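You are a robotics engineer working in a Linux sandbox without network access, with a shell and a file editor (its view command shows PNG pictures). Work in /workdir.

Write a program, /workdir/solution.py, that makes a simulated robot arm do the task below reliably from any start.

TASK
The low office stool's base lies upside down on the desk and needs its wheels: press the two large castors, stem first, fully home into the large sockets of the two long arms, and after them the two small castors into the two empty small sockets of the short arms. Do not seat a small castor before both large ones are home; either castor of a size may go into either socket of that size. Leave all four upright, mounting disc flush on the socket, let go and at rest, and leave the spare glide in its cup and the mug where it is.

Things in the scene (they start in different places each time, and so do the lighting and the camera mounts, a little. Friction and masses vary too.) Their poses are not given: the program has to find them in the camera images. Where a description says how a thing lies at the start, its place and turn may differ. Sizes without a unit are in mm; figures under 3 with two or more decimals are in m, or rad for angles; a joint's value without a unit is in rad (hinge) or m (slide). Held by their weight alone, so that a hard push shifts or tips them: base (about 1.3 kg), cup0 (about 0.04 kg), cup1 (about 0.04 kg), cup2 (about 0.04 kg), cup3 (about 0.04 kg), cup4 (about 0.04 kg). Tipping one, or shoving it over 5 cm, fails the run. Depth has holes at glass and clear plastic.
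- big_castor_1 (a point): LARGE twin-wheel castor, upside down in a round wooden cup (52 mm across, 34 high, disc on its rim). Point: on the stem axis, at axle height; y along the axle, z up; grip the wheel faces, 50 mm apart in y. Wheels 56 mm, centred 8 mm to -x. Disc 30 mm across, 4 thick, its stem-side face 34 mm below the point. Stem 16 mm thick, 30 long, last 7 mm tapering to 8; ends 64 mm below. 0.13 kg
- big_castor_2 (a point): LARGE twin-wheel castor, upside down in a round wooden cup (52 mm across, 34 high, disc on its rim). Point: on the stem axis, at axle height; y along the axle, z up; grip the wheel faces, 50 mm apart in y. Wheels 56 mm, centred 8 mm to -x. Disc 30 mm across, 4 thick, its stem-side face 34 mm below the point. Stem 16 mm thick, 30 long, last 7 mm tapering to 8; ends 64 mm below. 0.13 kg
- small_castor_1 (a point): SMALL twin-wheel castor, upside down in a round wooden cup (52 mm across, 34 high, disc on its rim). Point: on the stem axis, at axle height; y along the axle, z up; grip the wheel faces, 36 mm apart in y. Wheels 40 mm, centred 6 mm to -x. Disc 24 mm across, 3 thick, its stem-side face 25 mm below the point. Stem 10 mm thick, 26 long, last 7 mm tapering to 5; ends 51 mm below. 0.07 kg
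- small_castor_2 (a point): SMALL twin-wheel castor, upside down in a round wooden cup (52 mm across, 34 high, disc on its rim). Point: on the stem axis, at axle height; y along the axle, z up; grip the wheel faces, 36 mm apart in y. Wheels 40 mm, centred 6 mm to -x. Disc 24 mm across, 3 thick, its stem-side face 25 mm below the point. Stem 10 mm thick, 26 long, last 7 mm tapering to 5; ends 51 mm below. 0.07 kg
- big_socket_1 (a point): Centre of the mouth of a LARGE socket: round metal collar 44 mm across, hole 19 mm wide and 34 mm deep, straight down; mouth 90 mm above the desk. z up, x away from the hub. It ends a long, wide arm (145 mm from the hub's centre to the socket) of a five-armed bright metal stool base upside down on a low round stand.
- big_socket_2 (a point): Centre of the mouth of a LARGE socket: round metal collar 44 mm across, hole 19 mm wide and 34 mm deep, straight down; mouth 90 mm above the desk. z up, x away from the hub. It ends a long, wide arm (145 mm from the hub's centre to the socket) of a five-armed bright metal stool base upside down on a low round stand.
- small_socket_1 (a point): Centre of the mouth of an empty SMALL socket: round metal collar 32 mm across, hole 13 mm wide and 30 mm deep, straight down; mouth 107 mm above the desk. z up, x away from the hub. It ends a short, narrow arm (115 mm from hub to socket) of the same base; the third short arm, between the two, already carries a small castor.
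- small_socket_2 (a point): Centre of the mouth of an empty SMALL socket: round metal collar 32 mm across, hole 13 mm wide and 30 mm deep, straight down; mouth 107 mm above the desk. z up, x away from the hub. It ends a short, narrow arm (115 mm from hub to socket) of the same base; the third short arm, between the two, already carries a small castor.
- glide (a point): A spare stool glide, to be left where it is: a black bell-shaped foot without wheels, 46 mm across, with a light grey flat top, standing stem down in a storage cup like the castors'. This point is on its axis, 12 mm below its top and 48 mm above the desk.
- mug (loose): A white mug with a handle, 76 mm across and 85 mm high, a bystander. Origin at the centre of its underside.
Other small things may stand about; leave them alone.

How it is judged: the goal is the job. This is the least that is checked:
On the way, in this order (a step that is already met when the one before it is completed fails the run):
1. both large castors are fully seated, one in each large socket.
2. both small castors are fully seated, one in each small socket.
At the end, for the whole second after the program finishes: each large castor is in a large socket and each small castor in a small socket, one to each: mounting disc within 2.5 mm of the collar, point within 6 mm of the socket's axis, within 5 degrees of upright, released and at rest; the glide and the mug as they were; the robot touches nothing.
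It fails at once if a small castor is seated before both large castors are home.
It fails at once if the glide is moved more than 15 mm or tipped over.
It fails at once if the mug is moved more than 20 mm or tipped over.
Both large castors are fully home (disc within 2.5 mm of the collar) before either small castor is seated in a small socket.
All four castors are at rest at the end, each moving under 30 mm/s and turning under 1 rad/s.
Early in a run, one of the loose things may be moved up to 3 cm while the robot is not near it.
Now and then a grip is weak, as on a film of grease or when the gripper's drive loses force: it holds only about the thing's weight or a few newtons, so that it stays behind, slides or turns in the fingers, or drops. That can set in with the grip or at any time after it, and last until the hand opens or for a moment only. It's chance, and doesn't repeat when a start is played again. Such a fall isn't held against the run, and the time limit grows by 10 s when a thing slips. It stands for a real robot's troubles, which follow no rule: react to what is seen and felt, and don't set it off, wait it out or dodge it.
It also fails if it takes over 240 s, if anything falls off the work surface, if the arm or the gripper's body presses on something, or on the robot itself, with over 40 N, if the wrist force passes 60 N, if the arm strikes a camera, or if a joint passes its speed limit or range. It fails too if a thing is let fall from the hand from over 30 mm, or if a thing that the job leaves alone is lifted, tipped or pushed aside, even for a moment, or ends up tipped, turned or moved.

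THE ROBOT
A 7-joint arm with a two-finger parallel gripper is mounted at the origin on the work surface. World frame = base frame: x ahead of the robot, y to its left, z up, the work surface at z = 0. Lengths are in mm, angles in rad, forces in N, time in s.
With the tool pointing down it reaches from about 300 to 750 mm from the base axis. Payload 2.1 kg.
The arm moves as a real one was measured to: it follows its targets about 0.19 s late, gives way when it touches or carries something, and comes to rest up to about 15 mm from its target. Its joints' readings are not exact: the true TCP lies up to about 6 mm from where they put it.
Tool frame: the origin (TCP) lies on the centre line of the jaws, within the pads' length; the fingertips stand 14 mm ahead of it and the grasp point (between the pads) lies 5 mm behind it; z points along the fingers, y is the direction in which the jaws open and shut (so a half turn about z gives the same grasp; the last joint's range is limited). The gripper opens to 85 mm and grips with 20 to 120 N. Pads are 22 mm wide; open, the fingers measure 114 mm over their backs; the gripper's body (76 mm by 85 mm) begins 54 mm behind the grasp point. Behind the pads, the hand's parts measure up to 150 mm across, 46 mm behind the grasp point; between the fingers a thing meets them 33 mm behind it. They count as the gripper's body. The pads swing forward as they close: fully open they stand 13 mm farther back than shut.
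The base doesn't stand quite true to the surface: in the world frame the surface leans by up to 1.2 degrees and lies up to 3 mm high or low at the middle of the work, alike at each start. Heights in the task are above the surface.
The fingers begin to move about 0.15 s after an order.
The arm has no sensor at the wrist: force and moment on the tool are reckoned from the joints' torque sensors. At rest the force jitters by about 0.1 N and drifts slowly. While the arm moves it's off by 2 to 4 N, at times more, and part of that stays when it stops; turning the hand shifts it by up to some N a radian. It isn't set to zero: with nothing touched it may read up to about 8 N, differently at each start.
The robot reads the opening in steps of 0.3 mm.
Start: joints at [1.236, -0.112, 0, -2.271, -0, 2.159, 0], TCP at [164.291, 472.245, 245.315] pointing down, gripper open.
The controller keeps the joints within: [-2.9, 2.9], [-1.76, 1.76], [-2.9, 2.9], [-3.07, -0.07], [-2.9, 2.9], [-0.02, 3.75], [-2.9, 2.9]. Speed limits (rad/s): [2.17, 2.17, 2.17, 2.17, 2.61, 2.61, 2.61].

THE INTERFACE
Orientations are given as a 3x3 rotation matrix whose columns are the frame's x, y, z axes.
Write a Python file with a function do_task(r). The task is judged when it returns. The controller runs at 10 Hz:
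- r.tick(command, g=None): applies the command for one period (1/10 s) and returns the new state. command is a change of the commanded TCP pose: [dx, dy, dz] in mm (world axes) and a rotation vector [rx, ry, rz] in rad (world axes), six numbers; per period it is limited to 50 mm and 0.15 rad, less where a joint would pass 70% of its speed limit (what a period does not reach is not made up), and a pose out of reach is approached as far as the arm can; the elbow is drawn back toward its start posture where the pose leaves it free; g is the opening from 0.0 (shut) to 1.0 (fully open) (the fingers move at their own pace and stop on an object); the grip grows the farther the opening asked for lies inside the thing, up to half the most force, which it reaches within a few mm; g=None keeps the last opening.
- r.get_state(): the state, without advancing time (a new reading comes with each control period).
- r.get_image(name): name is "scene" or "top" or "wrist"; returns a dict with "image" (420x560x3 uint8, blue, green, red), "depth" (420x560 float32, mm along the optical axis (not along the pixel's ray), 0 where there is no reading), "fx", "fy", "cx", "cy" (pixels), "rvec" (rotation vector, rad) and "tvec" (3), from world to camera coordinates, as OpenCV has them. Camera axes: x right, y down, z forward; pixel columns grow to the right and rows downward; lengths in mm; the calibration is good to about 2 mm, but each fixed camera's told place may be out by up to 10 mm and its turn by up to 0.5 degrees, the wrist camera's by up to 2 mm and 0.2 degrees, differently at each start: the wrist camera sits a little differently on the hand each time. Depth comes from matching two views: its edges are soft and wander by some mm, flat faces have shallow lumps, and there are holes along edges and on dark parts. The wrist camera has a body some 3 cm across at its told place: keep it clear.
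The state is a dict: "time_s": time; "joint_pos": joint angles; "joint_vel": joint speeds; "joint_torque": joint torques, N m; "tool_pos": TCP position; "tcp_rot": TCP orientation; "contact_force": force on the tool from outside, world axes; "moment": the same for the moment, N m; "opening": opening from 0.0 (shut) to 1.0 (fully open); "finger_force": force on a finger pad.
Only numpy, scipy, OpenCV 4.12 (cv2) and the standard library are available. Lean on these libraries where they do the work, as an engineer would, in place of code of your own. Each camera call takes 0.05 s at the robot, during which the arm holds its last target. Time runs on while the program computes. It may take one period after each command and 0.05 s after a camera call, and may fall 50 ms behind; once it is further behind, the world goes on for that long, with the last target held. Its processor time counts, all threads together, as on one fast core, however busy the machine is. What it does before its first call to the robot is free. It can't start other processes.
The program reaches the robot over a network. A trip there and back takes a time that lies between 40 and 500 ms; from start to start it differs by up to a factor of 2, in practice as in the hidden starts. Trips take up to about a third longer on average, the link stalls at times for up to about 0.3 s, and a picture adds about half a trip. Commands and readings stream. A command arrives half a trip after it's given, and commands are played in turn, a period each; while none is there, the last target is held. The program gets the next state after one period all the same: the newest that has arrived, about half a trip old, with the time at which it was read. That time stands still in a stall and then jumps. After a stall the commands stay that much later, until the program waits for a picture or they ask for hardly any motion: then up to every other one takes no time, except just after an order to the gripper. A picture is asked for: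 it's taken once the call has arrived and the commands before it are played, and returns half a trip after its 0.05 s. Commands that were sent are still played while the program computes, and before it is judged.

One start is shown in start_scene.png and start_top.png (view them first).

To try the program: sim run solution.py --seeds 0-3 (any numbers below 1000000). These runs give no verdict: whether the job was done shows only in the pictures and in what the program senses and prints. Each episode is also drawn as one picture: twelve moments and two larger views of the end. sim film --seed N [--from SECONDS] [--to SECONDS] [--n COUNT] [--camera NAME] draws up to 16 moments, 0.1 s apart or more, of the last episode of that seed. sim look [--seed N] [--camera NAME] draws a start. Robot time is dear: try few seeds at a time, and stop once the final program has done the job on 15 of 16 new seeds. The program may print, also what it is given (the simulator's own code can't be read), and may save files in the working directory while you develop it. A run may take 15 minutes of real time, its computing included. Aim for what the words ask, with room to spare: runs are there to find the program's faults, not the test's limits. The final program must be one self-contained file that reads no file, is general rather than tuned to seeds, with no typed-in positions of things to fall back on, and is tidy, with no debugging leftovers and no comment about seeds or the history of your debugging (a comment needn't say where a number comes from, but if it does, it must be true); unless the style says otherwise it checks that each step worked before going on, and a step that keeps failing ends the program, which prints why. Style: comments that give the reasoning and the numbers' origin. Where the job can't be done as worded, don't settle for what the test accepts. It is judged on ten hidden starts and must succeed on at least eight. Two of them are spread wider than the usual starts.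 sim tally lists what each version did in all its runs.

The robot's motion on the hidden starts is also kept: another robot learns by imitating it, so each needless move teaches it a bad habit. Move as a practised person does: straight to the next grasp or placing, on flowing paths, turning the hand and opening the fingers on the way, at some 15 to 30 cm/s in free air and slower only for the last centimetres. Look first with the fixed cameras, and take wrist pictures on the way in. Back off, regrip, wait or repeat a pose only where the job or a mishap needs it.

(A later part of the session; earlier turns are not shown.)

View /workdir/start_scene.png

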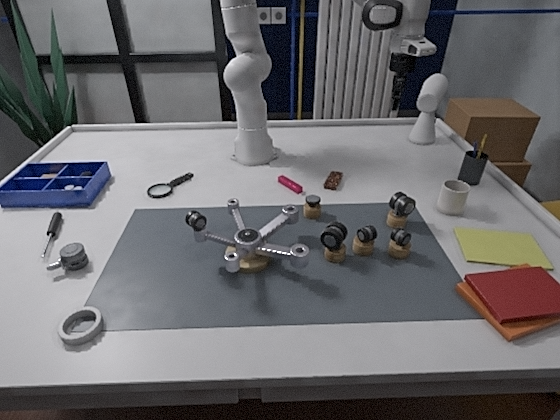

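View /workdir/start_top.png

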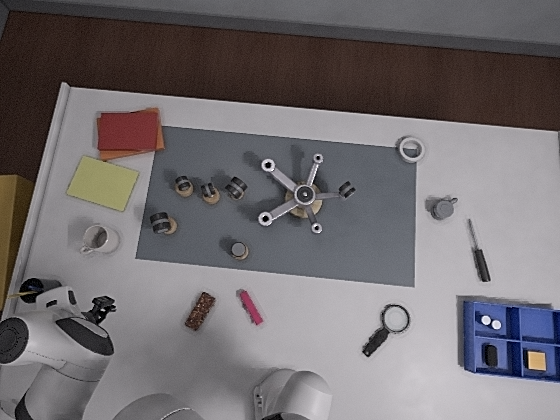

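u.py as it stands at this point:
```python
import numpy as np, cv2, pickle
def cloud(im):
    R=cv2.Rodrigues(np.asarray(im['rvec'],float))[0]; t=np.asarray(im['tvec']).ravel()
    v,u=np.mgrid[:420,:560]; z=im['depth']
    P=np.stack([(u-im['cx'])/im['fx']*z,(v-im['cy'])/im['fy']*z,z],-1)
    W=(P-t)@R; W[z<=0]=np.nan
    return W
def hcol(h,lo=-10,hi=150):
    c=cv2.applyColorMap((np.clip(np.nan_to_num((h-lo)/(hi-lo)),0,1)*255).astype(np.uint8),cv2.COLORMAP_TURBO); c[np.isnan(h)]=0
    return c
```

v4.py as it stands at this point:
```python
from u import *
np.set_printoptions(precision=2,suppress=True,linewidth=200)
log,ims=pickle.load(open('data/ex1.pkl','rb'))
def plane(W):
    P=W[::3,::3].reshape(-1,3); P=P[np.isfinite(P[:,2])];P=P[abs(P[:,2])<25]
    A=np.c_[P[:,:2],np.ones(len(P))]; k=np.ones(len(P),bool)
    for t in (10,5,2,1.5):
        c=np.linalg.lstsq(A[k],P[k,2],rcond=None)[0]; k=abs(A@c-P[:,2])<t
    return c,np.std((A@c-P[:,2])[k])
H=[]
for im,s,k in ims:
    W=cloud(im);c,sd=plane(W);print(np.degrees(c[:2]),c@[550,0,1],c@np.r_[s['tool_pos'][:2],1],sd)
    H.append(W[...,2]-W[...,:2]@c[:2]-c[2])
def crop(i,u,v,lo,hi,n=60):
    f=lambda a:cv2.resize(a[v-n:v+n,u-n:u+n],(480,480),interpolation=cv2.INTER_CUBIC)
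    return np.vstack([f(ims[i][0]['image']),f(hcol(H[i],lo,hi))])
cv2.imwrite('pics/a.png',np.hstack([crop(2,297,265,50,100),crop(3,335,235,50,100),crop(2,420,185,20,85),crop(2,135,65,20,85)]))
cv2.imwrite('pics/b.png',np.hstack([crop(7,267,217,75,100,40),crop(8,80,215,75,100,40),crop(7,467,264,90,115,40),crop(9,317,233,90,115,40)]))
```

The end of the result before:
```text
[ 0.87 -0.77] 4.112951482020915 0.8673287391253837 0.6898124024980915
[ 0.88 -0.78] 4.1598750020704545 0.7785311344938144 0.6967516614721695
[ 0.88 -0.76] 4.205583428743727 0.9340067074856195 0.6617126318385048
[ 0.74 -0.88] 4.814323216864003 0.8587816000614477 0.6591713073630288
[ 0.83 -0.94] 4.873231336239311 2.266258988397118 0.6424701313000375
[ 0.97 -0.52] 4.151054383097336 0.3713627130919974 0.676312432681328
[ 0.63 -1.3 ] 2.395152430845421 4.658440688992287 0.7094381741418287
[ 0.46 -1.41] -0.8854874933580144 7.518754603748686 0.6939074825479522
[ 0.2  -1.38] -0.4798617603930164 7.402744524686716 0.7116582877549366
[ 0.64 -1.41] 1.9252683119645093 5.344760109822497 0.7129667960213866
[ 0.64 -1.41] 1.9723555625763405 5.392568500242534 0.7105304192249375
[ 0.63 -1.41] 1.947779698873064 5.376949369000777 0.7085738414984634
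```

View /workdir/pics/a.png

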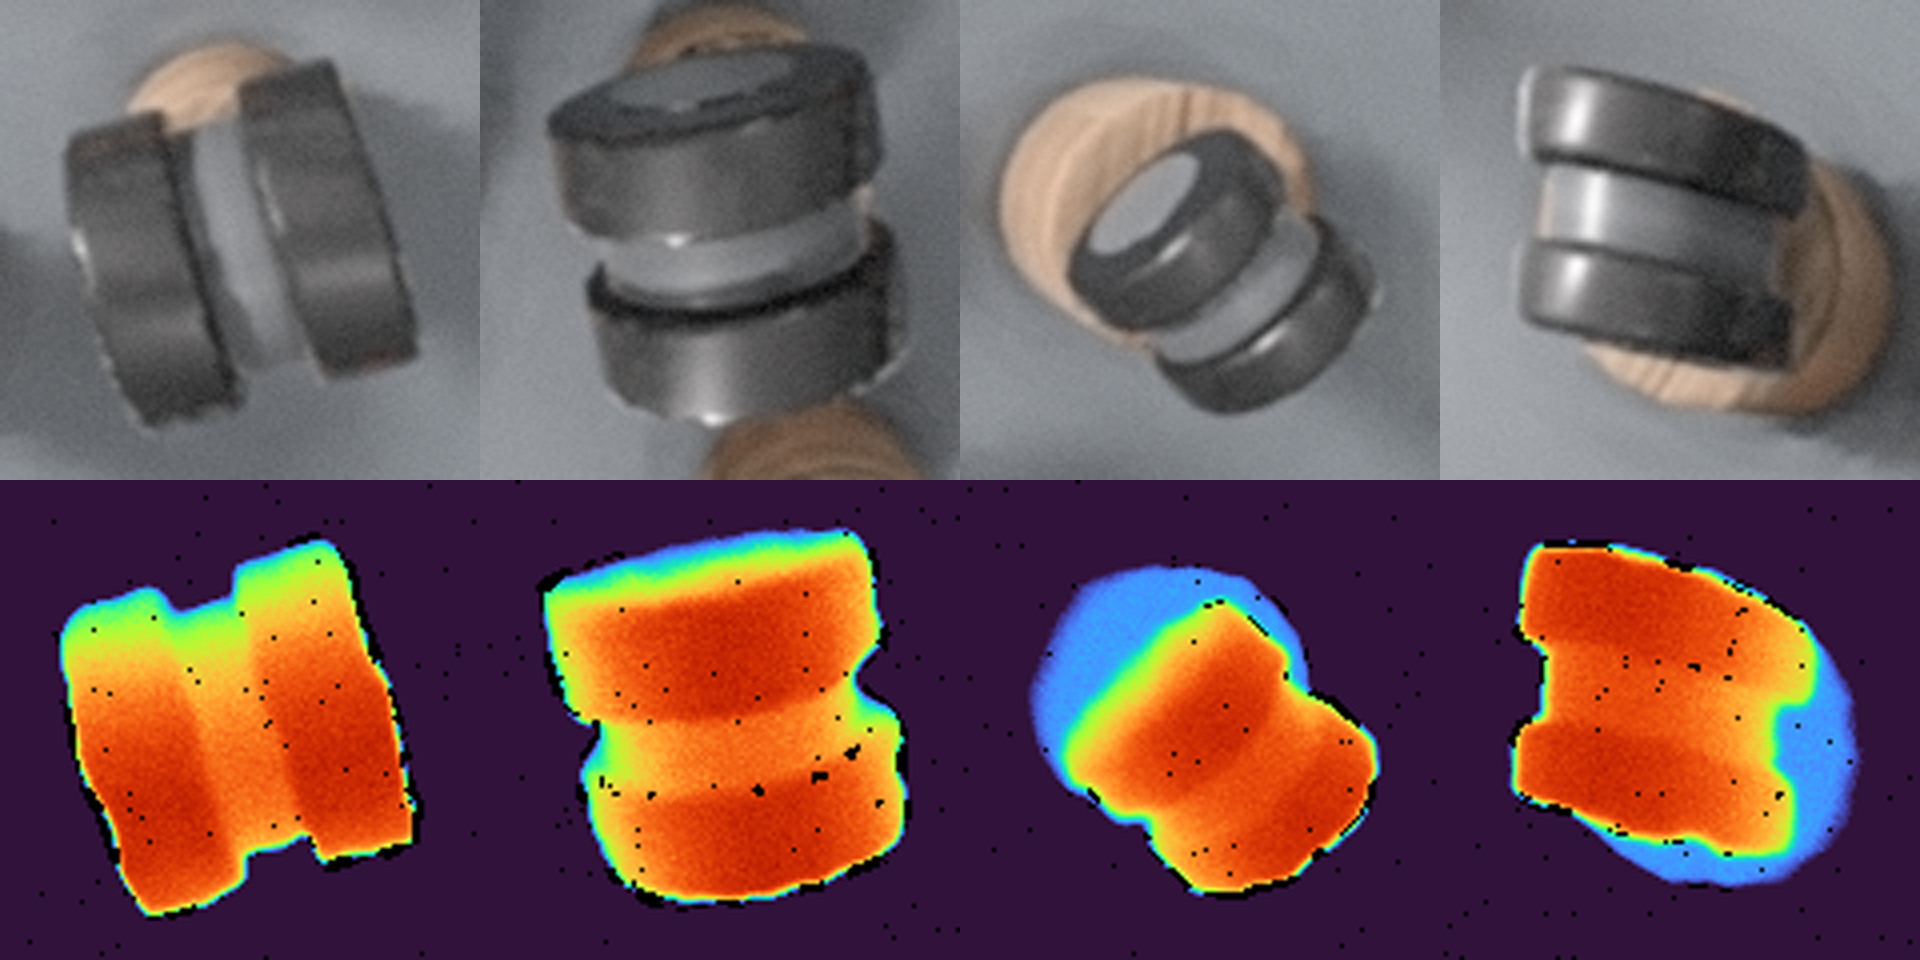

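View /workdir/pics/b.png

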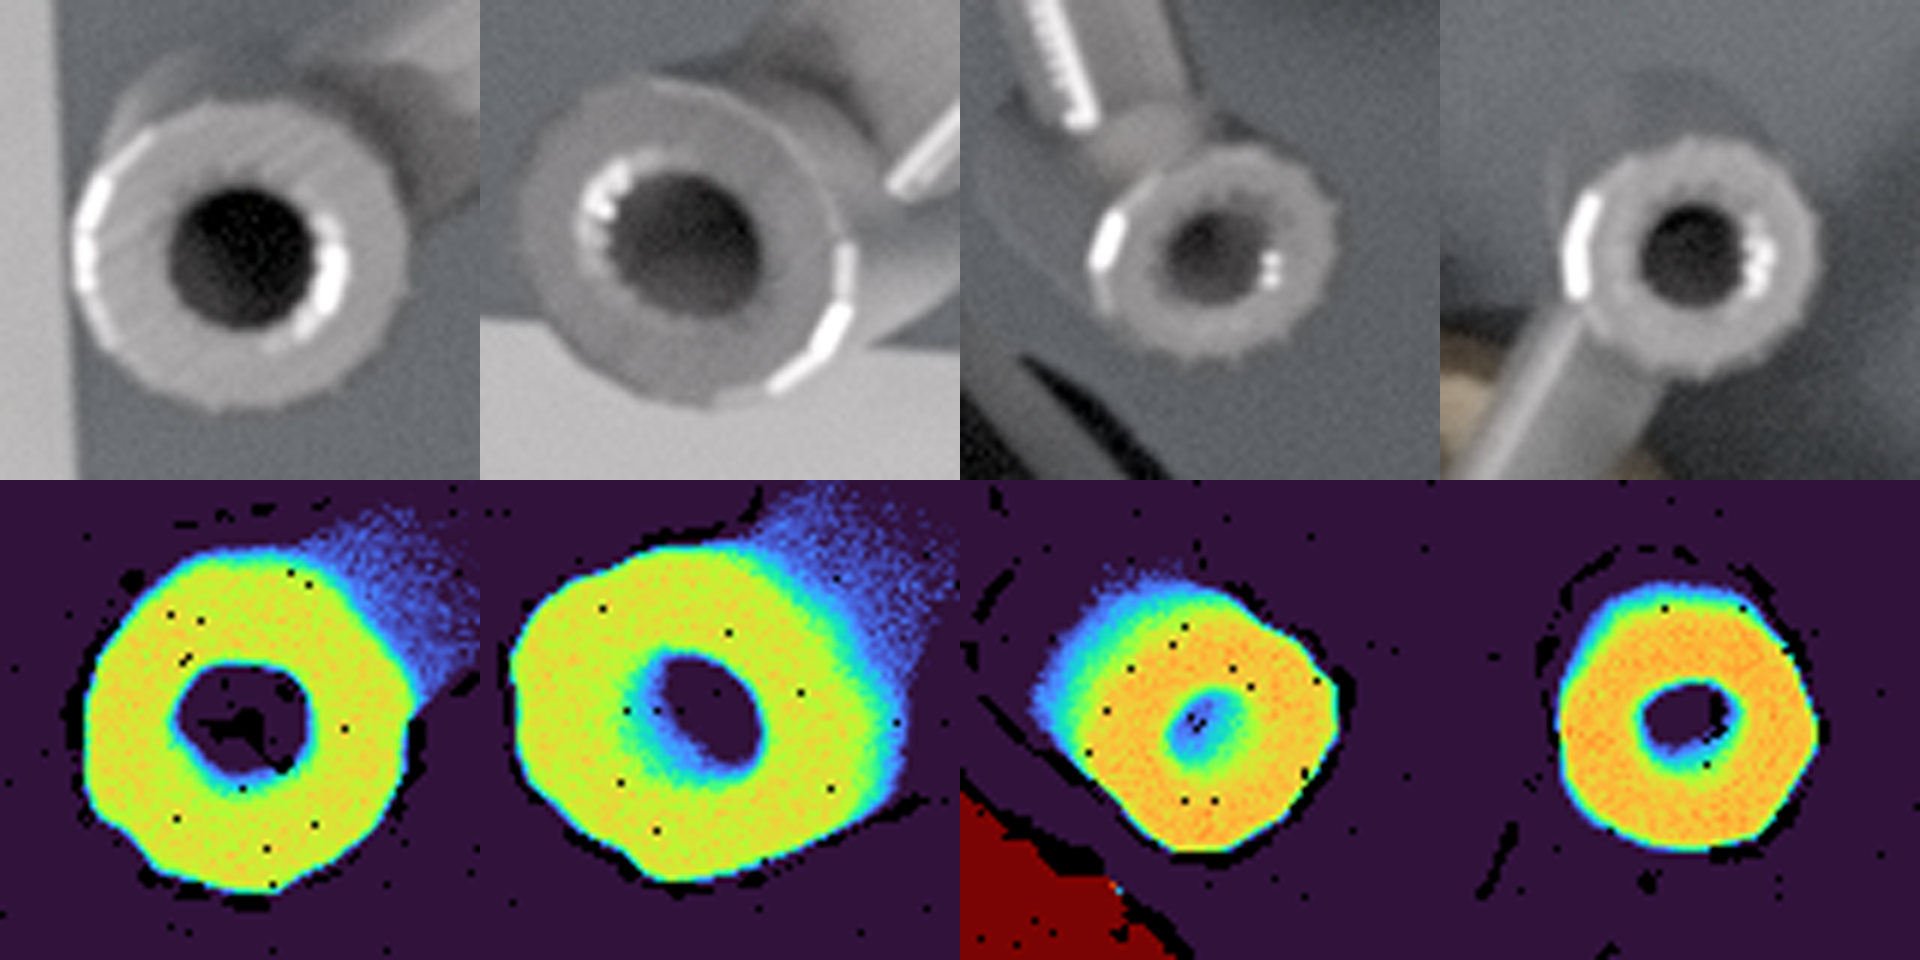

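```bash
cd /workdir; cat > v5.py <<'E'
from u import *
from scipy.optimize import least_squares
np.set_printoptions(precision=2,suppress=True,linewidth=200)
log,ims=pickle.load(open('data/ex1.pkl','rb'))
exec(open('v4.py').read().split("log,ims")[1].split('\n',1)[1].split('H=[]')[0])
def cyl(r,a,R,A):
    dr=r-R;da=a-A
    return np.minimum(np.maximum(dr,da),0)+np.hypot(np.maximum(dr,0),np.maximum(da,0))
def fit(i,xy,R,W2,ax):
    im=ims[i][0];W=cloud(im);c,_=plane(W);W[...,2]-=W[...,:2]@c[:2]+c[2]
    d=im['depth'];k=np.ones((3,3));ok=(cv2.dilate(d,k)-cv2.erode(np.where(d>0,d,1e4),k))<8
    P=W[ok&(np.hypot(*(W[...,:2]-xy).transpose(2,0,1))<R+22)&(W[...,2]>ax-10)&(W[...,2]<ax+R+6)]
    c0=P[P[:,2]>ax+R-8].mean(0)
    def loc(p):
        Q=P-p[:3];return Q[:,0]*np.cos(p[3])+Q[:,1]*np.sin(p[3]),-Q[:,0]*np.sin(p[3])+Q[:,1]*np.cos(p[3]),Q[:,2]
    def res(p):
        x,y,z=loc(p);r=np.hypot(x,z);g=p[4]
        return np.minimum(cyl(r,abs(abs(y)-(W2+g)/2),R,(W2-g)/2),cyl(r,abs(y),p[5],W2))
    b=min((least_squares(res,[*c0[:2],ax,y,W2*.3,R-3],loss='soft_l1') for y in (0,.8,1.6,2.4)),key=lambda s:s.cost)
    print(i,b.x,len(P),np.std(b.fun)); return b.x,W,ok
big=[fit(i,(600,295),28,25,68) for i in range(4)]
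sm=[fit(i,(520,350),20,18,59) for i in (0,1,2,5)]
sm2=[fit(i,(540,143),20,18,59) for i in (0,1,2,4)]
img=np.zeros((1000,1500,3),np.uint8)
for row,L in enumerate((big,sm+sm2)):
  for j,(p,W,ok) in enumerate(L):
    Q=W[ok&np.isfinite(W[...,2])]-p[:3];Q=Q[(np.hypot(Q[:,0],Q[:,1])<45)&(Q[:,2]<35)]
    x,y,z=Q[:,0]*np.cos(p[3])+Q[:,1]*np.sin(p[3]),-Q[:,0]*np.sin(p[3])+Q[:,1]*np.cos(p[3]),Q[:,2]
    col=[(255,80,80),(80,255,80),(80,80,255),(255,255,80)][j%4]
    if j>3: continue
    img[(row*500+160-z*4.5).astype(int).clip(0,999),(250+x*4.5).astype(int)]=col
    img[(row*500+160-z*4.5).astype(int).clip(0,999),(750+y*4.5).astype(int)]=col
    k=z>-15
    img[(row*500+350-np.hypot(x,z)[k]*9).astype(int).clip(0,999),(1250+y[k]*9).astype(int).clip(0,1499)]=col
cv2.imwrite('pics/a.png',img)
E
python3 v5.py
```

View /workdir/pics/a.png

```text
0 [610.68 303.06  66.94   0.79   6.45  22.67] 2832 0.663384174563666
1 [610.68 302.85  66.96   0.81   6.24  22.53] 2956 0.6832108319457871
2 [609.7  303.76  66.83   0.8    6.56  22.75] 4939 0.6330577600720878
3 [610.75 299.97  66.72   0.8    6.17  22.85] 5825 0.5761563554699357
0 [524.23 356.88  57.63   2.94   5.88  16.63] 1711 0.6907114075139655
1 [524.1  356.73  57.59  -0.19   5.62  16.6 ] 1680 0.6671849047577225
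2 [523.   357.07  57.67  -0.21   5.8   16.7 ] 3031 0.6485542837320067
5 [521.48 358.44  57.69   2.93   5.91  16.43] 2607 0.6810200320635682
0 [544.4  147.32  57.89   1.84   5.51  16.19] 1992 0.7349077711508787
1 [543.76 147.27  57.77   1.88   5.64  16.43] 2148 0.7158929881083519
2 [542.88 147.94  57.82   1.89   5.51  16.14] 3809 0.6975022201451067
4 [544.18 146.74  57.75   1.89   5.74  16.29] 2808 0.6258650017741677
```

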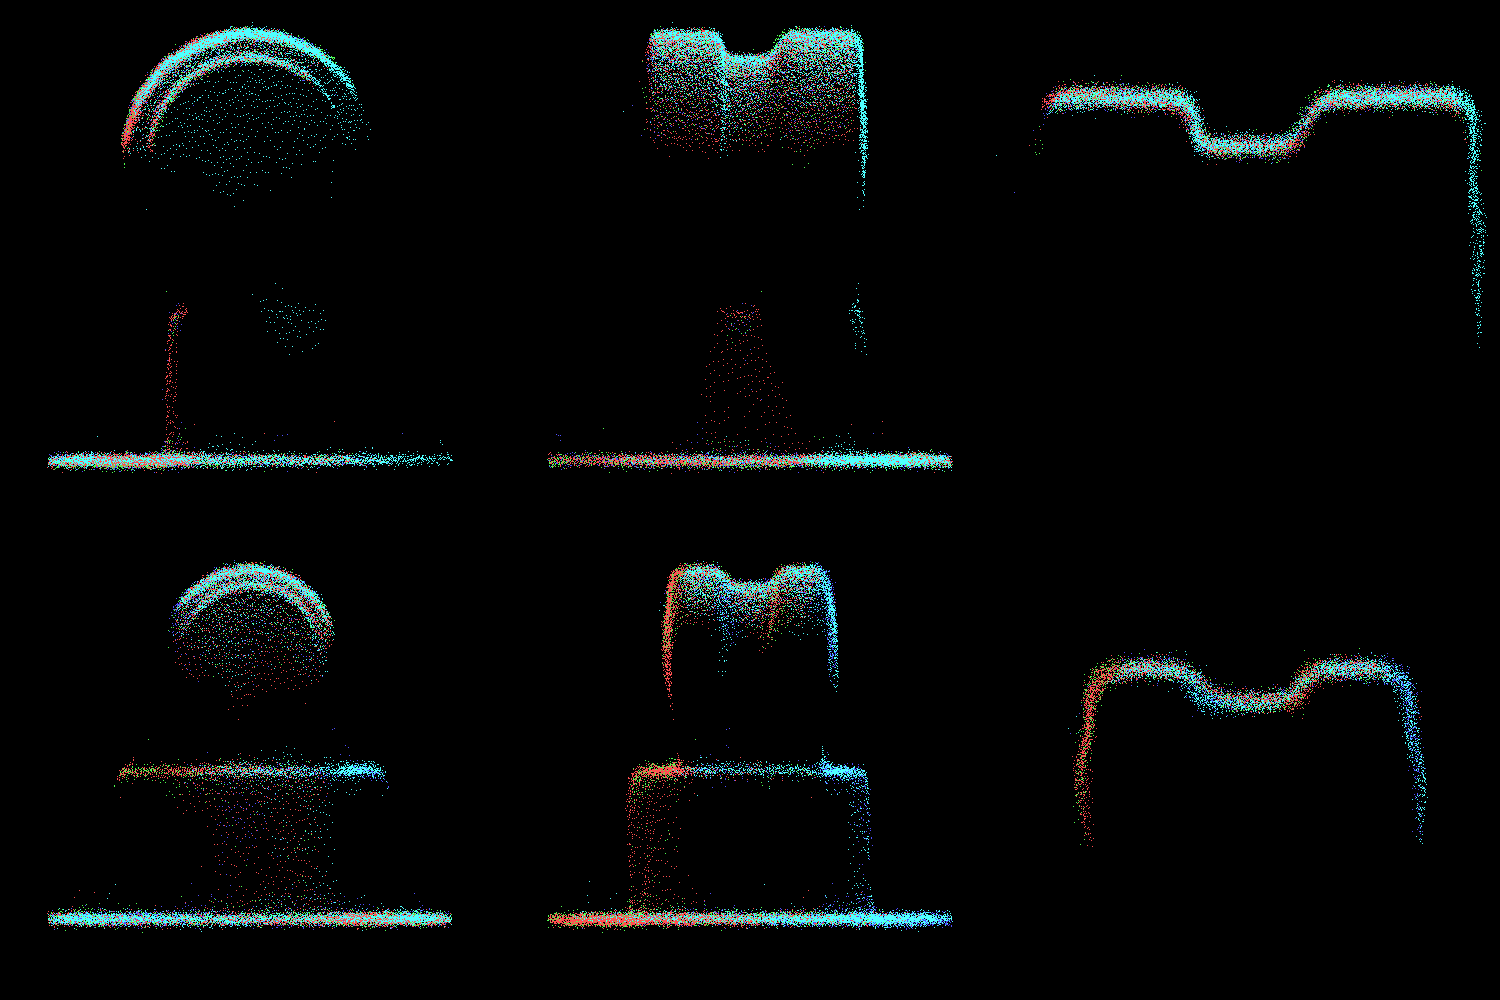

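```bash
cd /workdir; cat > p1.py <<'E'
"""Fit four castors into an upturned stool base.

The top camera gives the layout.  For each castor the hand then makes two
flowing moves, with one wrist picture on the way in to each end:

  fetch   the picture gives the wheels' pose and, from the cup, the side the
          stem is on; the jaws close on the wheel faces, over the axle;
  seat    one picture shows both the castor in the jaws and the socket, so the
          errors of the camera's mount and of the joints' readings cancel.

Units are mm, rad, s and N.  Sizes are the task's unless marked as measured.
"""
from dataclasses import dataclass

import cv2
import numpy as np
from scipy import ndimage
from scipy.optimize import least_squares
from scipy.spatial.transform import Rotation

X, Y, Z = np.eye(3)
PERIOD = 0.1
FULL_OPENING = 85.0
CUP_RADIUS, CUP_HEIGHT = 26.0, 34.0


@dataclass(frozen=True)
class Size:
    """A size of castor and its socket.  A castor's frame has its origin in the
    middle of the axle, x toward the stem's axis, y along the axle and z up."""
    name: str
    radius: float        # of the wheels
    width: float         # over the wheel faces
    groove: float        # half the gap between the wheels (measured in wrist depth)
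    body: float          # radius of the body in that gap (measured likewise)
    trail: float         # axle to stem axis
    shoulder: float      # axle to the disc's stem-side face
    disc: float          # radius of the disc
    stem: float          # radius of the stem
    length: float        # of the stem
    collar: float        # outer radius of the socket
    hole: float          # radius of its hole
    mouth: float         # height of its mouth
    arm: float           # hub to socket

    @property
    def tip(self):
        return np.array([self.trail, 0, -self.shoulder - self.length])

    @property
    def axle_in_cup(self):
        return CUP_HEIGHT + self.shoulder


LARGE = Size("large", 28, 50, 6.4, 22.7, 8, 34, 15, 8, 30, 22, 9.5, 90, 145)
SMALL = Size("small", 20, 36, 5.7, 16.5, 6, 25, 12, 5, 26, 16, 6.5, 107, 115)
# The five arms are evenly spaced; bearings count from the one already fitted.
SOCKET_BEARINGS = [(LARGE, 144), (LARGE, -144), (SMALL, 72), (SMALL, -72)]


class Failure(Exception):
    """A step has failed for good; the message says why."""


@dataclass(eq=False)
class Castor:
    size: Size
    pos: np.ndarray
    rot: np.ndarray
    side: float = 0.0    # summed evidence that the stem is on the +x side of rot


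@dataclass(eq=False)
class Socket:
    size: Size
    pos: np.ndarray      # centre of the mouth
    up: np.ndarray


# ---------------------------------------------------------------- geometry

def norm(v):
    return float(np.linalg.norm(v))


def unit(v):
    return v / max(norm(v), 1e-9)


def turn(rotvec):
    return Rotation.from_rotvec(rotvec).as_matrix()


def turn_between(a, b):
    """World rotation vector that takes orientation a to b."""
    return Rotation.from_matrix(b @ a.T).as_rotvec()


def upright(yaw, up):
    x = np.array([np.cos(yaw), np.sin(yaw), 0])
    y = unit(np.cross(up, x))
    return np.column_stack([np.cross(y, up), y, up])


def bearing(v):
    return float(np.arctan2(v[1], v[0]))


def wrap(angle):
    return (angle + np.pi) % (2 * np.pi) - np.pi


def ring(radius, count):
    a = np.linspace(0, 2 * np.pi, count, endpoint=False)
    return radius * np.column_stack([np.cos(a), np.sin(a), 0 * a])


def thin(points, count):
    """At most count of the points, the same ones at each call."""
    return points[np.random.default_rng(0).permutation(len(points))[:count]]


def cylinder_distance(radial, axial, radius, half_length):
    a, b = radial - radius, np.abs(axial) - half_length
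    return np.minimum(np.maximum(a, b), 0) + np.hypot(np.maximum(a, 0), np.maximum(b, 0))


def wheel_distance(p, size):
    """Signed distance of points in the castor's frame from its wheels and body."""
    radial, across, half = np.hypot(p[..., 0], p[..., 2]), np.abs(p[..., 1]), size.width / 2
    wheels = cylinder_distance(radial, across - (half + size.groove) / 2,
                               size.radius, (half - size.groove) / 2)
    return np.minimum(wheels, cylinder_distance(radial, across, size.body, half))


# -------------------------------------------------------------- perception

class View:
    """One picture as world points, with heights over the desk as it sees it."""

    def __init__(self, picture):
        self.grey = cv2.cvtColor(picture["image"], cv2.COLOR_BGR2GRAY).astype(np.float32)
        self.rot = cv2.Rodrigues(np.asarray(picture["rvec"], float))[0].T
        self.pos = -self.rot @ np.ravel(picture["tvec"])
        self.focal = np.array([picture["fx"], picture["fy"]])
        self.centre = np.array([picture["cx"], picture["cy"]])
        self.depth = depth = picture["depth"]
        v, u = np.indices(depth.shape, np.float32)
        local = np.dstack([(u - self.centre[0]) / self.focal[0] * depth,
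                           (v - self.centre[1]) / self.focal[1] * depth, depth])
        self.points = cv2.transform(local, np.c_[self.rot, self.pos])
        self.valid = depth > 0
        # Depth is smeared across edges: keep pixels whose neighbours agree to 4 %.
        block = np.ones((3, 3), np.uint8)
        spread = cv2.dilate(depth, block) - cv2.erode(np.where(self.valid, depth, 1e4), block)
        self.solid = self.valid & (spread < 0.04 * depth)
        self._fit_desk()
        self.height = np.where(self.valid, self.points @ self.up - self.level, np.nan)

    def _fit_desk(self):
        """The desk leans and each camera's pose is a little off, so every view
        gets its own plane, trimmed step by step down to the depth noise."""
        p = self.points[::5, ::5][self.solid[::5, ::5]]
        p = p[(np.abs(p[:, 2]) < 40) & (np.hypot(p[:, 0], p[:, 1]) < 850)]
        if len(p) < 200:
            raise Failure("the desk is not in the picture")
        a = np.c_[p[:, :2], np.ones(len(p))]
        plane = np.array([0, 0, np.median(p[:, 2])])
        for band in (12, 7, 4, 3):
            keep = np.abs(a @ plane - p[:, 2]) < band
            plane = np.linalg.lstsq(a[keep], p[keep, 2], rcond=None)[0]
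        self.up = unit(np.array([-plane[0], -plane[1], 1]))
        self.level = plane[2] * self.up[2]

    def at_height(self, point, height):
        """The point moved along the desk's normal to a height over the desk."""
        return point + self.up * (self.level + height - point @ self.up)

    def project(self, points):
        local = (points - self.pos) @ self.rot
        return local[..., :2] / np.maximum(local[..., 2:], 1) * self.focal + self.centre

    def sample(self, layer, points):
        """A per-pixel layer read where the points appear; NaN outside the picture."""
        uv = self.project(points)
        return ndimage.map_coordinates(layer, [uv[..., 1], uv[..., 0]], order=1, cval=np.nan)

    def near(self, point, radius, low, high):
        """Mask of sound pixels in an upright cylinder around the point."""
        d = self.points[..., :2] - point[:2]
        return (self.solid & (self.height > low) & (self.height < high)
                & (d[..., 0] ** 2 + d[..., 1] ** 2 < radius ** 2))


def fit_shape(points, distance, pos, rot, axes=(), noise=1.0):
    """Robust fit of a shape, free to shift and to turn about the given axes.
    Returns its pose and the share of the points that lie on it."""
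    axes = np.reshape(axes, (-1, 3))

    def pose(v):
        return pos + v[:3], cv2.Rodrigues(v[3:] @ axes / 30)[0] @ rot   # 30 mm lever: like scales

    def residual(v):
        p, r = pose(v)
        return distance((points - p) @ r)

    best = least_squares(residual, np.zeros(3 + len(axes)), loss="cauchy", f_scale=noise,
                         max_nfev=25, xtol=1e-3, ftol=1e-4)
    return *pose(best.x), float(np.mean(np.abs(best.fun) < 2 * noise))


def fit_standing(view, size, guess, reach, noise=1.0):
    """Pose of the wheels of a castor standing in its cup within reach of the
    guess, and the fit's quality; None if nothing of that height is there."""
    top = size.axle_in_cup + size.radius
    mask = view.near(guess, reach + 2 * size.radius, size.axle_in_cup + 4, top + 12)
    points, heights = view.points[mask], view.height[mask]
    # The crown nearest the guess, found by mean shift, tells it from its neighbours.
    crown = points[np.abs(heights - top + 3) < 7]
    if len(crown) < 10:
        return None
    centre = crown[np.argmin(np.linalg.norm(crown[:, :2] - guess[:2], axis=1))]
    for _ in range(4):
        centre = crown[np.linalg.norm(crown - centre, axis=1) < size.radius + 5].mean(0)
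    points = thin(points[np.linalg.norm(points[:, :2] - centre[:2], axis=1) < size.radius + 12], 500)
    centre = view.at_height(centre, size.axle_in_cup)
    starts = [upright(yaw, view.up) for yaw in np.arange(4) * np.pi / 4]
    fits = [fit_shape(thin(points, 150), lambda p: wheel_distance(p, size), centre, rot,
                      view.up, noise) for rot in starts]
    pos, rot, _ = min(fits, key=lambda f: np.log1p(
        (wheel_distance((points - f[0]) @ f[1], size) / noise) ** 2).sum())
    return fit_shape(points, lambda p: wheel_distance(p, size), pos, rot, view.up, noise)


def stem_side(view, castor):
    """Evidence, in mm2 of picture, that the stem is on the castor's +x side.

    The wheels look alike from both sides, but the cup is centred on the stem.
    A place for the cup is contradicted by bare desk seen through it and by bits
    of cup seen outside it."""
    size = castor.size
    desk = view.valid & (view.height < 4)
    cup = view.points[view.near(castor.pos, CUP_RADIUS + size.trail + 4, 8, CUP_HEIGHT + 3)]
    against = []
    for sign in (1, -1):
        foot = view.at_height(castor.pos + sign * size.trail * castor.rot[:, 0], 0)
        rim = foot + ring(CUP_RADIUS - 2, 24)
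        outline = view.project(np.r_[rim + 5 * view.up, rim + (CUP_HEIGHT - 2) * view.up])
        covered = np.zeros(desk.shape, np.uint8)
        cv2.fillConvexPoly(covered, cv2.convexHull(np.round(outline).astype(np.int32)), 1)
        outside = np.linalg.norm(np.cross(cup - foot, view.up), axis=1) > CUP_RADIUS + 2
        against.append(np.count_nonzero(desk & (covered > 0)) + np.count_nonzero(outside))
    return (against[1] - against[0]) * (norm(castor.pos - view.pos) / view.focal[0]) ** 2


def socket_offset(size, degrees):
    a = np.radians(degrees)
    return np.array([size.arm * np.cos(a), size.arm * np.sin(a), size.mouth])


def find_base(view):
    """The hub's foot and the four empty sockets, from the top camera.

    A template of points on the collars, the arms and the fitted castor is tried
    at each turn; a point scores if the depth seen toward it has its height."""
    template = [socket_offset(SMALL, 0) + (SMALL.shoulder + SMALL.radius - 4) * Z + ring(8, 8)]
    for size, degrees in SOCKET_BEARINGS:
        mouth = socket_offset(size, degrees)
        template.append(mouth + ring((size.collar + size.hole) / 2 - 2, 8) - 2 * Z)
        # Hub and arms show at about 75 mm in the top camera's depth.
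        template.append(np.outer([0.2, 0.4, 0.6], mouth * [1, 1, 0]) + 75 * Z)
    template = np.concatenate(template)
    height = np.nan_to_num(view.height).astype(np.float32)

    def best_of(feet, yaws):
        rots = np.array([upright(yaw, view.up) for yaw in yaws])
        points = feet[:, None, None] + (rots @ template.T).transpose(0, 2, 1)
        miss = np.nan_to_num(view.sample(height, points)) - template[:, 2]
        score = np.exp(-0.5 * (miss / 10) ** 2).mean(-1)
        i, j = np.unravel_index(np.argmax(score), score.shape)
        return score[i, j], feet[i], yaws[j]

    def around(point, step, count):
        line = step * np.arange(-count, count + 1)
        return np.array([view.at_height(point + [a, b, 0], 0) for a in line for b in line])

    # The hub is one of the broadest patches at that height.
    breadth = ndimage.distance_transform_edt(ndimage.binary_closing((height > 55) & (height < 100)))
    peaks = (breadth == ndimage.maximum_filter(breadth, 9)) & view.valid & (breadth > 4)
    hubs = view.points[peaks][np.argsort(-breadth[peaks])[:25]]
    score, foot, yaw = best_of(np.concatenate([around(h, 6, 1) for h in hubs]),
                               np.radians(np.arange(0, 360, 4)))
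    for step in (3, 1):
        score, foot, yaw = best_of(around(foot, step, 3), yaw + step * np.linspace(-0.025, 0.025, 7))
    if score < 0.5:
        raise Failure("the stool's base is not in the top picture")
    rot = upright(yaw, view.up)
    return foot, [Socket(size, foot + rot @ socket_offset(size, degrees), view.up)
                  for size, degrees in SOCKET_BEARINGS]


def find_castors(view, hub, sockets):
    """The castors standing in cups, from the top camera: dark blobs whose tops
    are at a castor's height (the glide is 19 mm lower, the mug is white)."""
    mask = view.valid & (view.height > 52) & (view.height < 115)
    mask &= np.hypot(view.points[..., 0], view.points[..., 1]) < 900
    for end in [s.pos for s in sockets] + [hub]:
        spoke = (end - hub)[:2]
        offset = view.points[..., :2] - hub[:2]
        along = np.clip(offset @ spoke / max(spoke @ spoke, 1), 0, 1)
        mask &= np.linalg.norm(offset - along[..., None] * spoke, axis=-1) > (32 if spoke.any() else 120)
    desk_grey = np.median(view.grey[np.abs(view.height) < 5])
    labels, count = ndimage.label(ndimage.binary_closing(mask) & ~(view.height <= 52))
    found = []
    for label in np.flatnonzero(np.bincount(labels.ravel())[1:] > 40) + 1:
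        blob = (labels == label) & mask
        top = np.percentile(view.height[blob], 92)
        size = min((LARGE, SMALL), key=lambda s: abs(s.axle_in_cup + s.radius - 2 - top))
        crown = blob & (view.height > top - 12)
        if abs(size.axle_in_cup + size.radius - 2 - top) > 8:
            continue
        fit = fit_standing(view, size, view.points[crown].mean(0), 10, noise=2.5)
        darkness = 1 - np.median(view.grey[crown]) / desk_grey
        if fit and darkness > 0.3:
            found.append((fit[2] + darkness, Castor(size, fit[0], fit[1])))
    found.sort(key=lambda f: -f[0])
    return [c for size in (LARGE, SMALL) for c in [c for _, c in found if c.size is size][:2]]


def find_socket(view, size, guess, reach=35):
    """Centre of a socket's mouth within reach of the guess, or None.

    The picture is redrawn as seen from straight above at the mouth's height.
    The flat collar is found in depth, then the dark hole in it in grey, since
    depth edges wander by a millimetre or two and grey ones do not."""
    def sheet(centre, half, step):
        line = np.arange(-half, half + step / 2, step)
        a, b = np.meshgrid(line, line)
        frame = upright(0, view.up)
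        return centre + a[..., None] * frame[:, 0] + b[..., None] * frame[:, 1], np.hypot(a, b)

    def match(layer, radii, inner, outer):
        """At each place: the layer's mean over a ring less that over the disc inside."""
        disc, band = radii < inner, (radii > outer[0]) & (radii < outer[1])
        return cv2.filter2D(layer.astype(np.float32), -1, band / band.sum() - disc / disc.sum())

    grid, radii = sheet(view.at_height(guess, size.mouth), reach + size.collar, 1.0)
    flat = np.abs(view.sample(view.height, grid) - size.mouth + 1) < 3.5
    score = match(flat, sheet(guess, size.collar, 1.0)[1], size.hole - 1, (size.hole + 2, size.collar))
    score[radii > reach] = 0
    if score.max() < 0.45:
        return None
    rough = grid.reshape(-1, 3)[np.argmax(score)]
    mouth = np.median(view.height[view.near(rough, size.collar, size.mouth - 5, size.mouth + 4)])

    sunk = 2.0           # the dark part begins under the mouth's chamfer, about this deep
    grid, radii = sheet(view.at_height(rough, mouth - sunk), size.collar, 0.25)
    grey = view.sample(view.grey, grid)
    metal = np.nanmedian(grey[(radii > size.hole + 3) & (radii < size.collar - 1)])
    grey = np.nan_to_num(grey, nan=metal)
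    # Clipping takes out glints on the chamfer and shading inside the hole.
    grey = np.clip(grey, np.percentile(grey[radii < size.hole], 60), metal)
    score = match(grey, sheet(guess, size.hole + 3, 0.25)[1], size.hole, (size.hole, size.hole + 3))
    score[radii > 4] = 0
    if score.max() < 0.1 * metal:
        return None
    return view.at_height(grid.reshape(-1, 3)[np.argmax(score)], mouth)

E
cat > t1.py <<'E'
from p1 import *
import pickle,time
np.set_printoptions(precision=1,suppress=True,linewidth=200)
T=[]
for i in range(8):
    d=pickle.load(open(f'data/s{i}.pkl','rb'));t=time.time()
    v=View(d['top']);t1=time.time();hub,S=find_base(v);t2=time.time();C=find_castors(v,hub,S);print(i,t1-t,t2-t1,time.time()-t2,hub,[(c.size.name,c.pos,round(stem_side(v,c))) for c in C])
    im=cv2.resize(d['top']['image'][100:310,100:450],None,fx=2.5,fy=2.5,interpolation=cv2.INTER_CUBIC)
    px=lambda p:tuple(((v.project(p)-100+.5)*2.5).astype(int))
    for s in S: cv2.circle(im,px(s.pos),2,(0,0,255),-1)
    for c in C: cv2.line(im,px(c.pos+20*Z-35*c.rot[:,1]),px(c.pos+20*Z+35*c.rot[:,1]),(0,255,0) if c.size is LARGE else (0,255,255),1)
    T.append(im)
    if i==0: S0,C0=S,C
cv2.imwrite('pics/a.png',np.vstack([np.hstack(T[i:i+2]) for i in (0,2,4,6)]))
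log,ims=pickle.load(open('data/ex1.pkl','rb'))
for i,(im,s,k) in enumerate(ims):
    v=View(im)
    for j,c in enumerate(C0):
        t=time.time();f=fit_standing(v,c.size,c.pos,35)
        if f:
            r=f[1] if f[1][:,0]@c.rot[:,0]>0 else f[1]@turn(np.pi*Z)
            print(i,'castor',j,f[0],'%.2f %.2f'%(bearing(r[:,0]),bearing(c.rot[:,0])),'%.2f'%f[2],round(stem_side(v,Castor(c.size,f[0],r))),'t %.3f'%(time.time()-t))
    for j,s in enumerate(S0):
        t=time.time();f=find_socket(v,s.size,s.pos)
        if f is not None: print(i,'socket',j,f,f-s.pos,'t %.3f'%(time.time()-t))
E
OMP_NUM_THREADS=1 python3 t1.py
```

View /workdir/pics/a.png

```text
0 0.02312159538269043 0.1424856185913086 0.18157052993774414 [ 547.7 -193.3    5.2] [('large', array([610.3, 299.3,  66.5]), 248), ('large', array([684.6, 233.7,  64.7]), 285), ('small', array([523.4, 356.3,  54.9]), 319), ('small', array([538.6, 147. ,  55.9]), -714)]
1 0.004926919937133789 0.07615876197814941 0.18273687362670898 [ 589.7 -137.7   -7.1] [('large', array([357.8, 256.1,  56.1]), 162), ('large', array([650.5, 162.5,  56.2]), -291), ('small', array([508.9, 354.5,  47.3]), 165), ('small', array([567.7, 240.6,  44.7]), -535)]
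2 0.0058748722076416016 0.08261919021606445 0.17823338508605957 [556.7 -16.8   4.4] [('large', array([587.1, 307.7,  67. ]), 338), ('large', array([630. , 216.1,  69.7]), -306), ('small', array([519.6, 200.8,  58.4]), 554), ('small', array([410.6, 246.7,  58.3]), 242)]
3 0.005040407180786133 0.07751846313476562 0.14668965339660645 [556.1 -92.5   9.2] [('large', array([362.2, 268.5,  71.2]), -208), ('large', array([644.7, 276.6,  67.3]), 52), ('small', array([531.8, 334.7,  57.9]), 338), ('small', array([633.5, 188.7,  60.5]), -617)]
4 0.0039212703704833984 0.07396626472473145 0.20255446434020996 [ 543.4 -148.1   -4.5] [('large', array([507.4, 339.7,  58. ]), 387), ('large', array([477.8, 197. ,  57.1]), -389), ('small', array([485. ,  85.5,  49.3]), 225), ('small', array([569.6, 223.4,  48.3]), 503)]
5 0.004419088363647461 0.09116959571838379 0.1505279541015625 [525.  -73.3  -0.2] [('large', array([590.5, 214.8,  60.9]), 197), ('large', array([505.5, 217.5,  63.3]), -238), ('small', array([528.4, 361.7,  51.5]), -557), ('small', array([689.2, 145.1,  52.9]), -646)]
6 0.004328727722167969 0.05632495880126953 0.16687321662902832 [ 475.8 -229.8    7.2] [('large', array([514.8, 351.2,  59.6]), 581), ('large', array([448.7, 147.9,  66.8]), -19), ('small', array([636.1, 102.5,  59.5]), 499), ('small', array([596. , 244.9,  56.6]), -442)]
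7 0.005034446716308594 0.07143354415893555 0.20235347747802734 [ 519.3 -103.     3.6] [('large', array([338.8, 309.1,  64.2]), -420), ('large', array([613.6, 220.7,  62.8]), -549), ('small', array([684.7, 144.1,  59.6]), -114), ('small', array([525.6, 211.9,  56. ]), 262)]
0 castor 0 [611.  302.8  67.8] 0.79 0.73 1.00 376 t 0.021
0 castor 1 [666.6 226.9  71. ] 2.32 1.33 0.48 7 t 0.026
0 castor 2 [524.6 356.7  56.5] 2.93 2.61 1.00 747 t 0.025
0 castor 3 [544.8 147.2  59.9] 1.84 1.69 0.99 -457 t 0.023
1 castor 0 [610.7 302.7  67.9] 0.80 0.73 1.00 350 t 0.022
1 castor 1 [685.5 235.6  69.9] 1.48 1.33 0.99 418 t 0.029
1 castor 2 [524.3 356.8  56.5] 2.96 2.61 1.00 684 t 0.023
1 castor 3 [543.8 147.   59.8] 1.88 1.69 0.99 -530 t 0.022
2 castor 0 [610.  303.3  67.9] 0.80 0.73 1.00 371 t 0.023
2 castor 1 [684.9 236.2  70.1] 1.46 1.33 1.00 528 t 0.023
2 castor 2 [523.3 357.1  56.7] 2.94 2.61 1.00 677 t 0.021
2 castor 3 [543.  147.9  59.9] 1.89 1.69 0.99 -522 t 0.025
3 castor 0 [611.  299.6  67.7] 0.80 0.73 1.00 108 t 0.023
3 castor 1 [685.5 232.6  69.7] 1.48 1.33 0.99 1022 t 0.027
3 castor 2 [524.  353.5  56.7] 2.95 2.61 1.00 380 t 0.029
4 castor 0 [590.1 312.9  69.9] 1.54 0.73 0.60 -702 t 0.032
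4 castor 3 [544.5 146.7  60.1] 1.89 1.69 1.00 -476 t 0.026
5 castor 0 [608.2 304.9  69.2] 0.81 0.73 1.00 558 t 0.026
5 castor 1 [683.2 261.1  80. ] 0.08 1.33 0.73 -887 t 0.029
5 castor 2 [521.6 358.6  58. ] 2.94 2.61 1.00 566 t 0.020
5 castor 3 [549.9 154.2  62.4] 1.83 1.69 0.98 -577 t 0.026
6 castor 3 [545.9 143.4  56.8] 1.88 1.69 0.98 -1561 t 0.023
6 socket 0 [ 464.4 -327.4   98.1] [  9.5 -23.7   1.6] t 0.010
6 socket 1 [ 634.2 -337.5  100.1] [  9.2 -22.2   4. ] t 0.011
6 socket 2 [ 449.8 -171.9  111.1] [  8.5 -22.5  -0.9] t 0.008
7 socket 1 [ 633.5 -338.    97.4] [  8.5 -22.7   1.3] t 0.010
7 socket 3 [ 668.  -185.6  110.5] [  8.5 -21.3  -1.1] t 0.008
8 socket 0 [ 461.7 -330.7   96.3] [  6.8 -27.   -0.1] t 0.010
8 socket 1 [ 632.7 -342.3   97.4] [  7.7 -27.    1.3] t 0.010
8 socket 3 [ 667.  -189.6  110.5] [  7.5 -25.3  -1.1] t 0.008
9 socket 0 [ 463.9 -327.6   98.4] [  9. -24.   2.] t 0.012
9 socket 2 [ 449.3 -171.9  111.4] [  8.  -22.5  -0.6] t 0.008
10 socket 0 [ 463.9 -327.6   98.5] [  9.  -24.    2.1] t 0.010
10 socket 2 [ 449.3 -171.9  111.3] [  8.  -22.5  -0.7] t 0.008
11 socket 0 [ 463.9 -327.6   98.4] [  9. -24.   2.] t 0.011
11 socket 2 [ 449.3 -171.9  111.3] [  8.  -22.5  -0.7] t 0.008
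```

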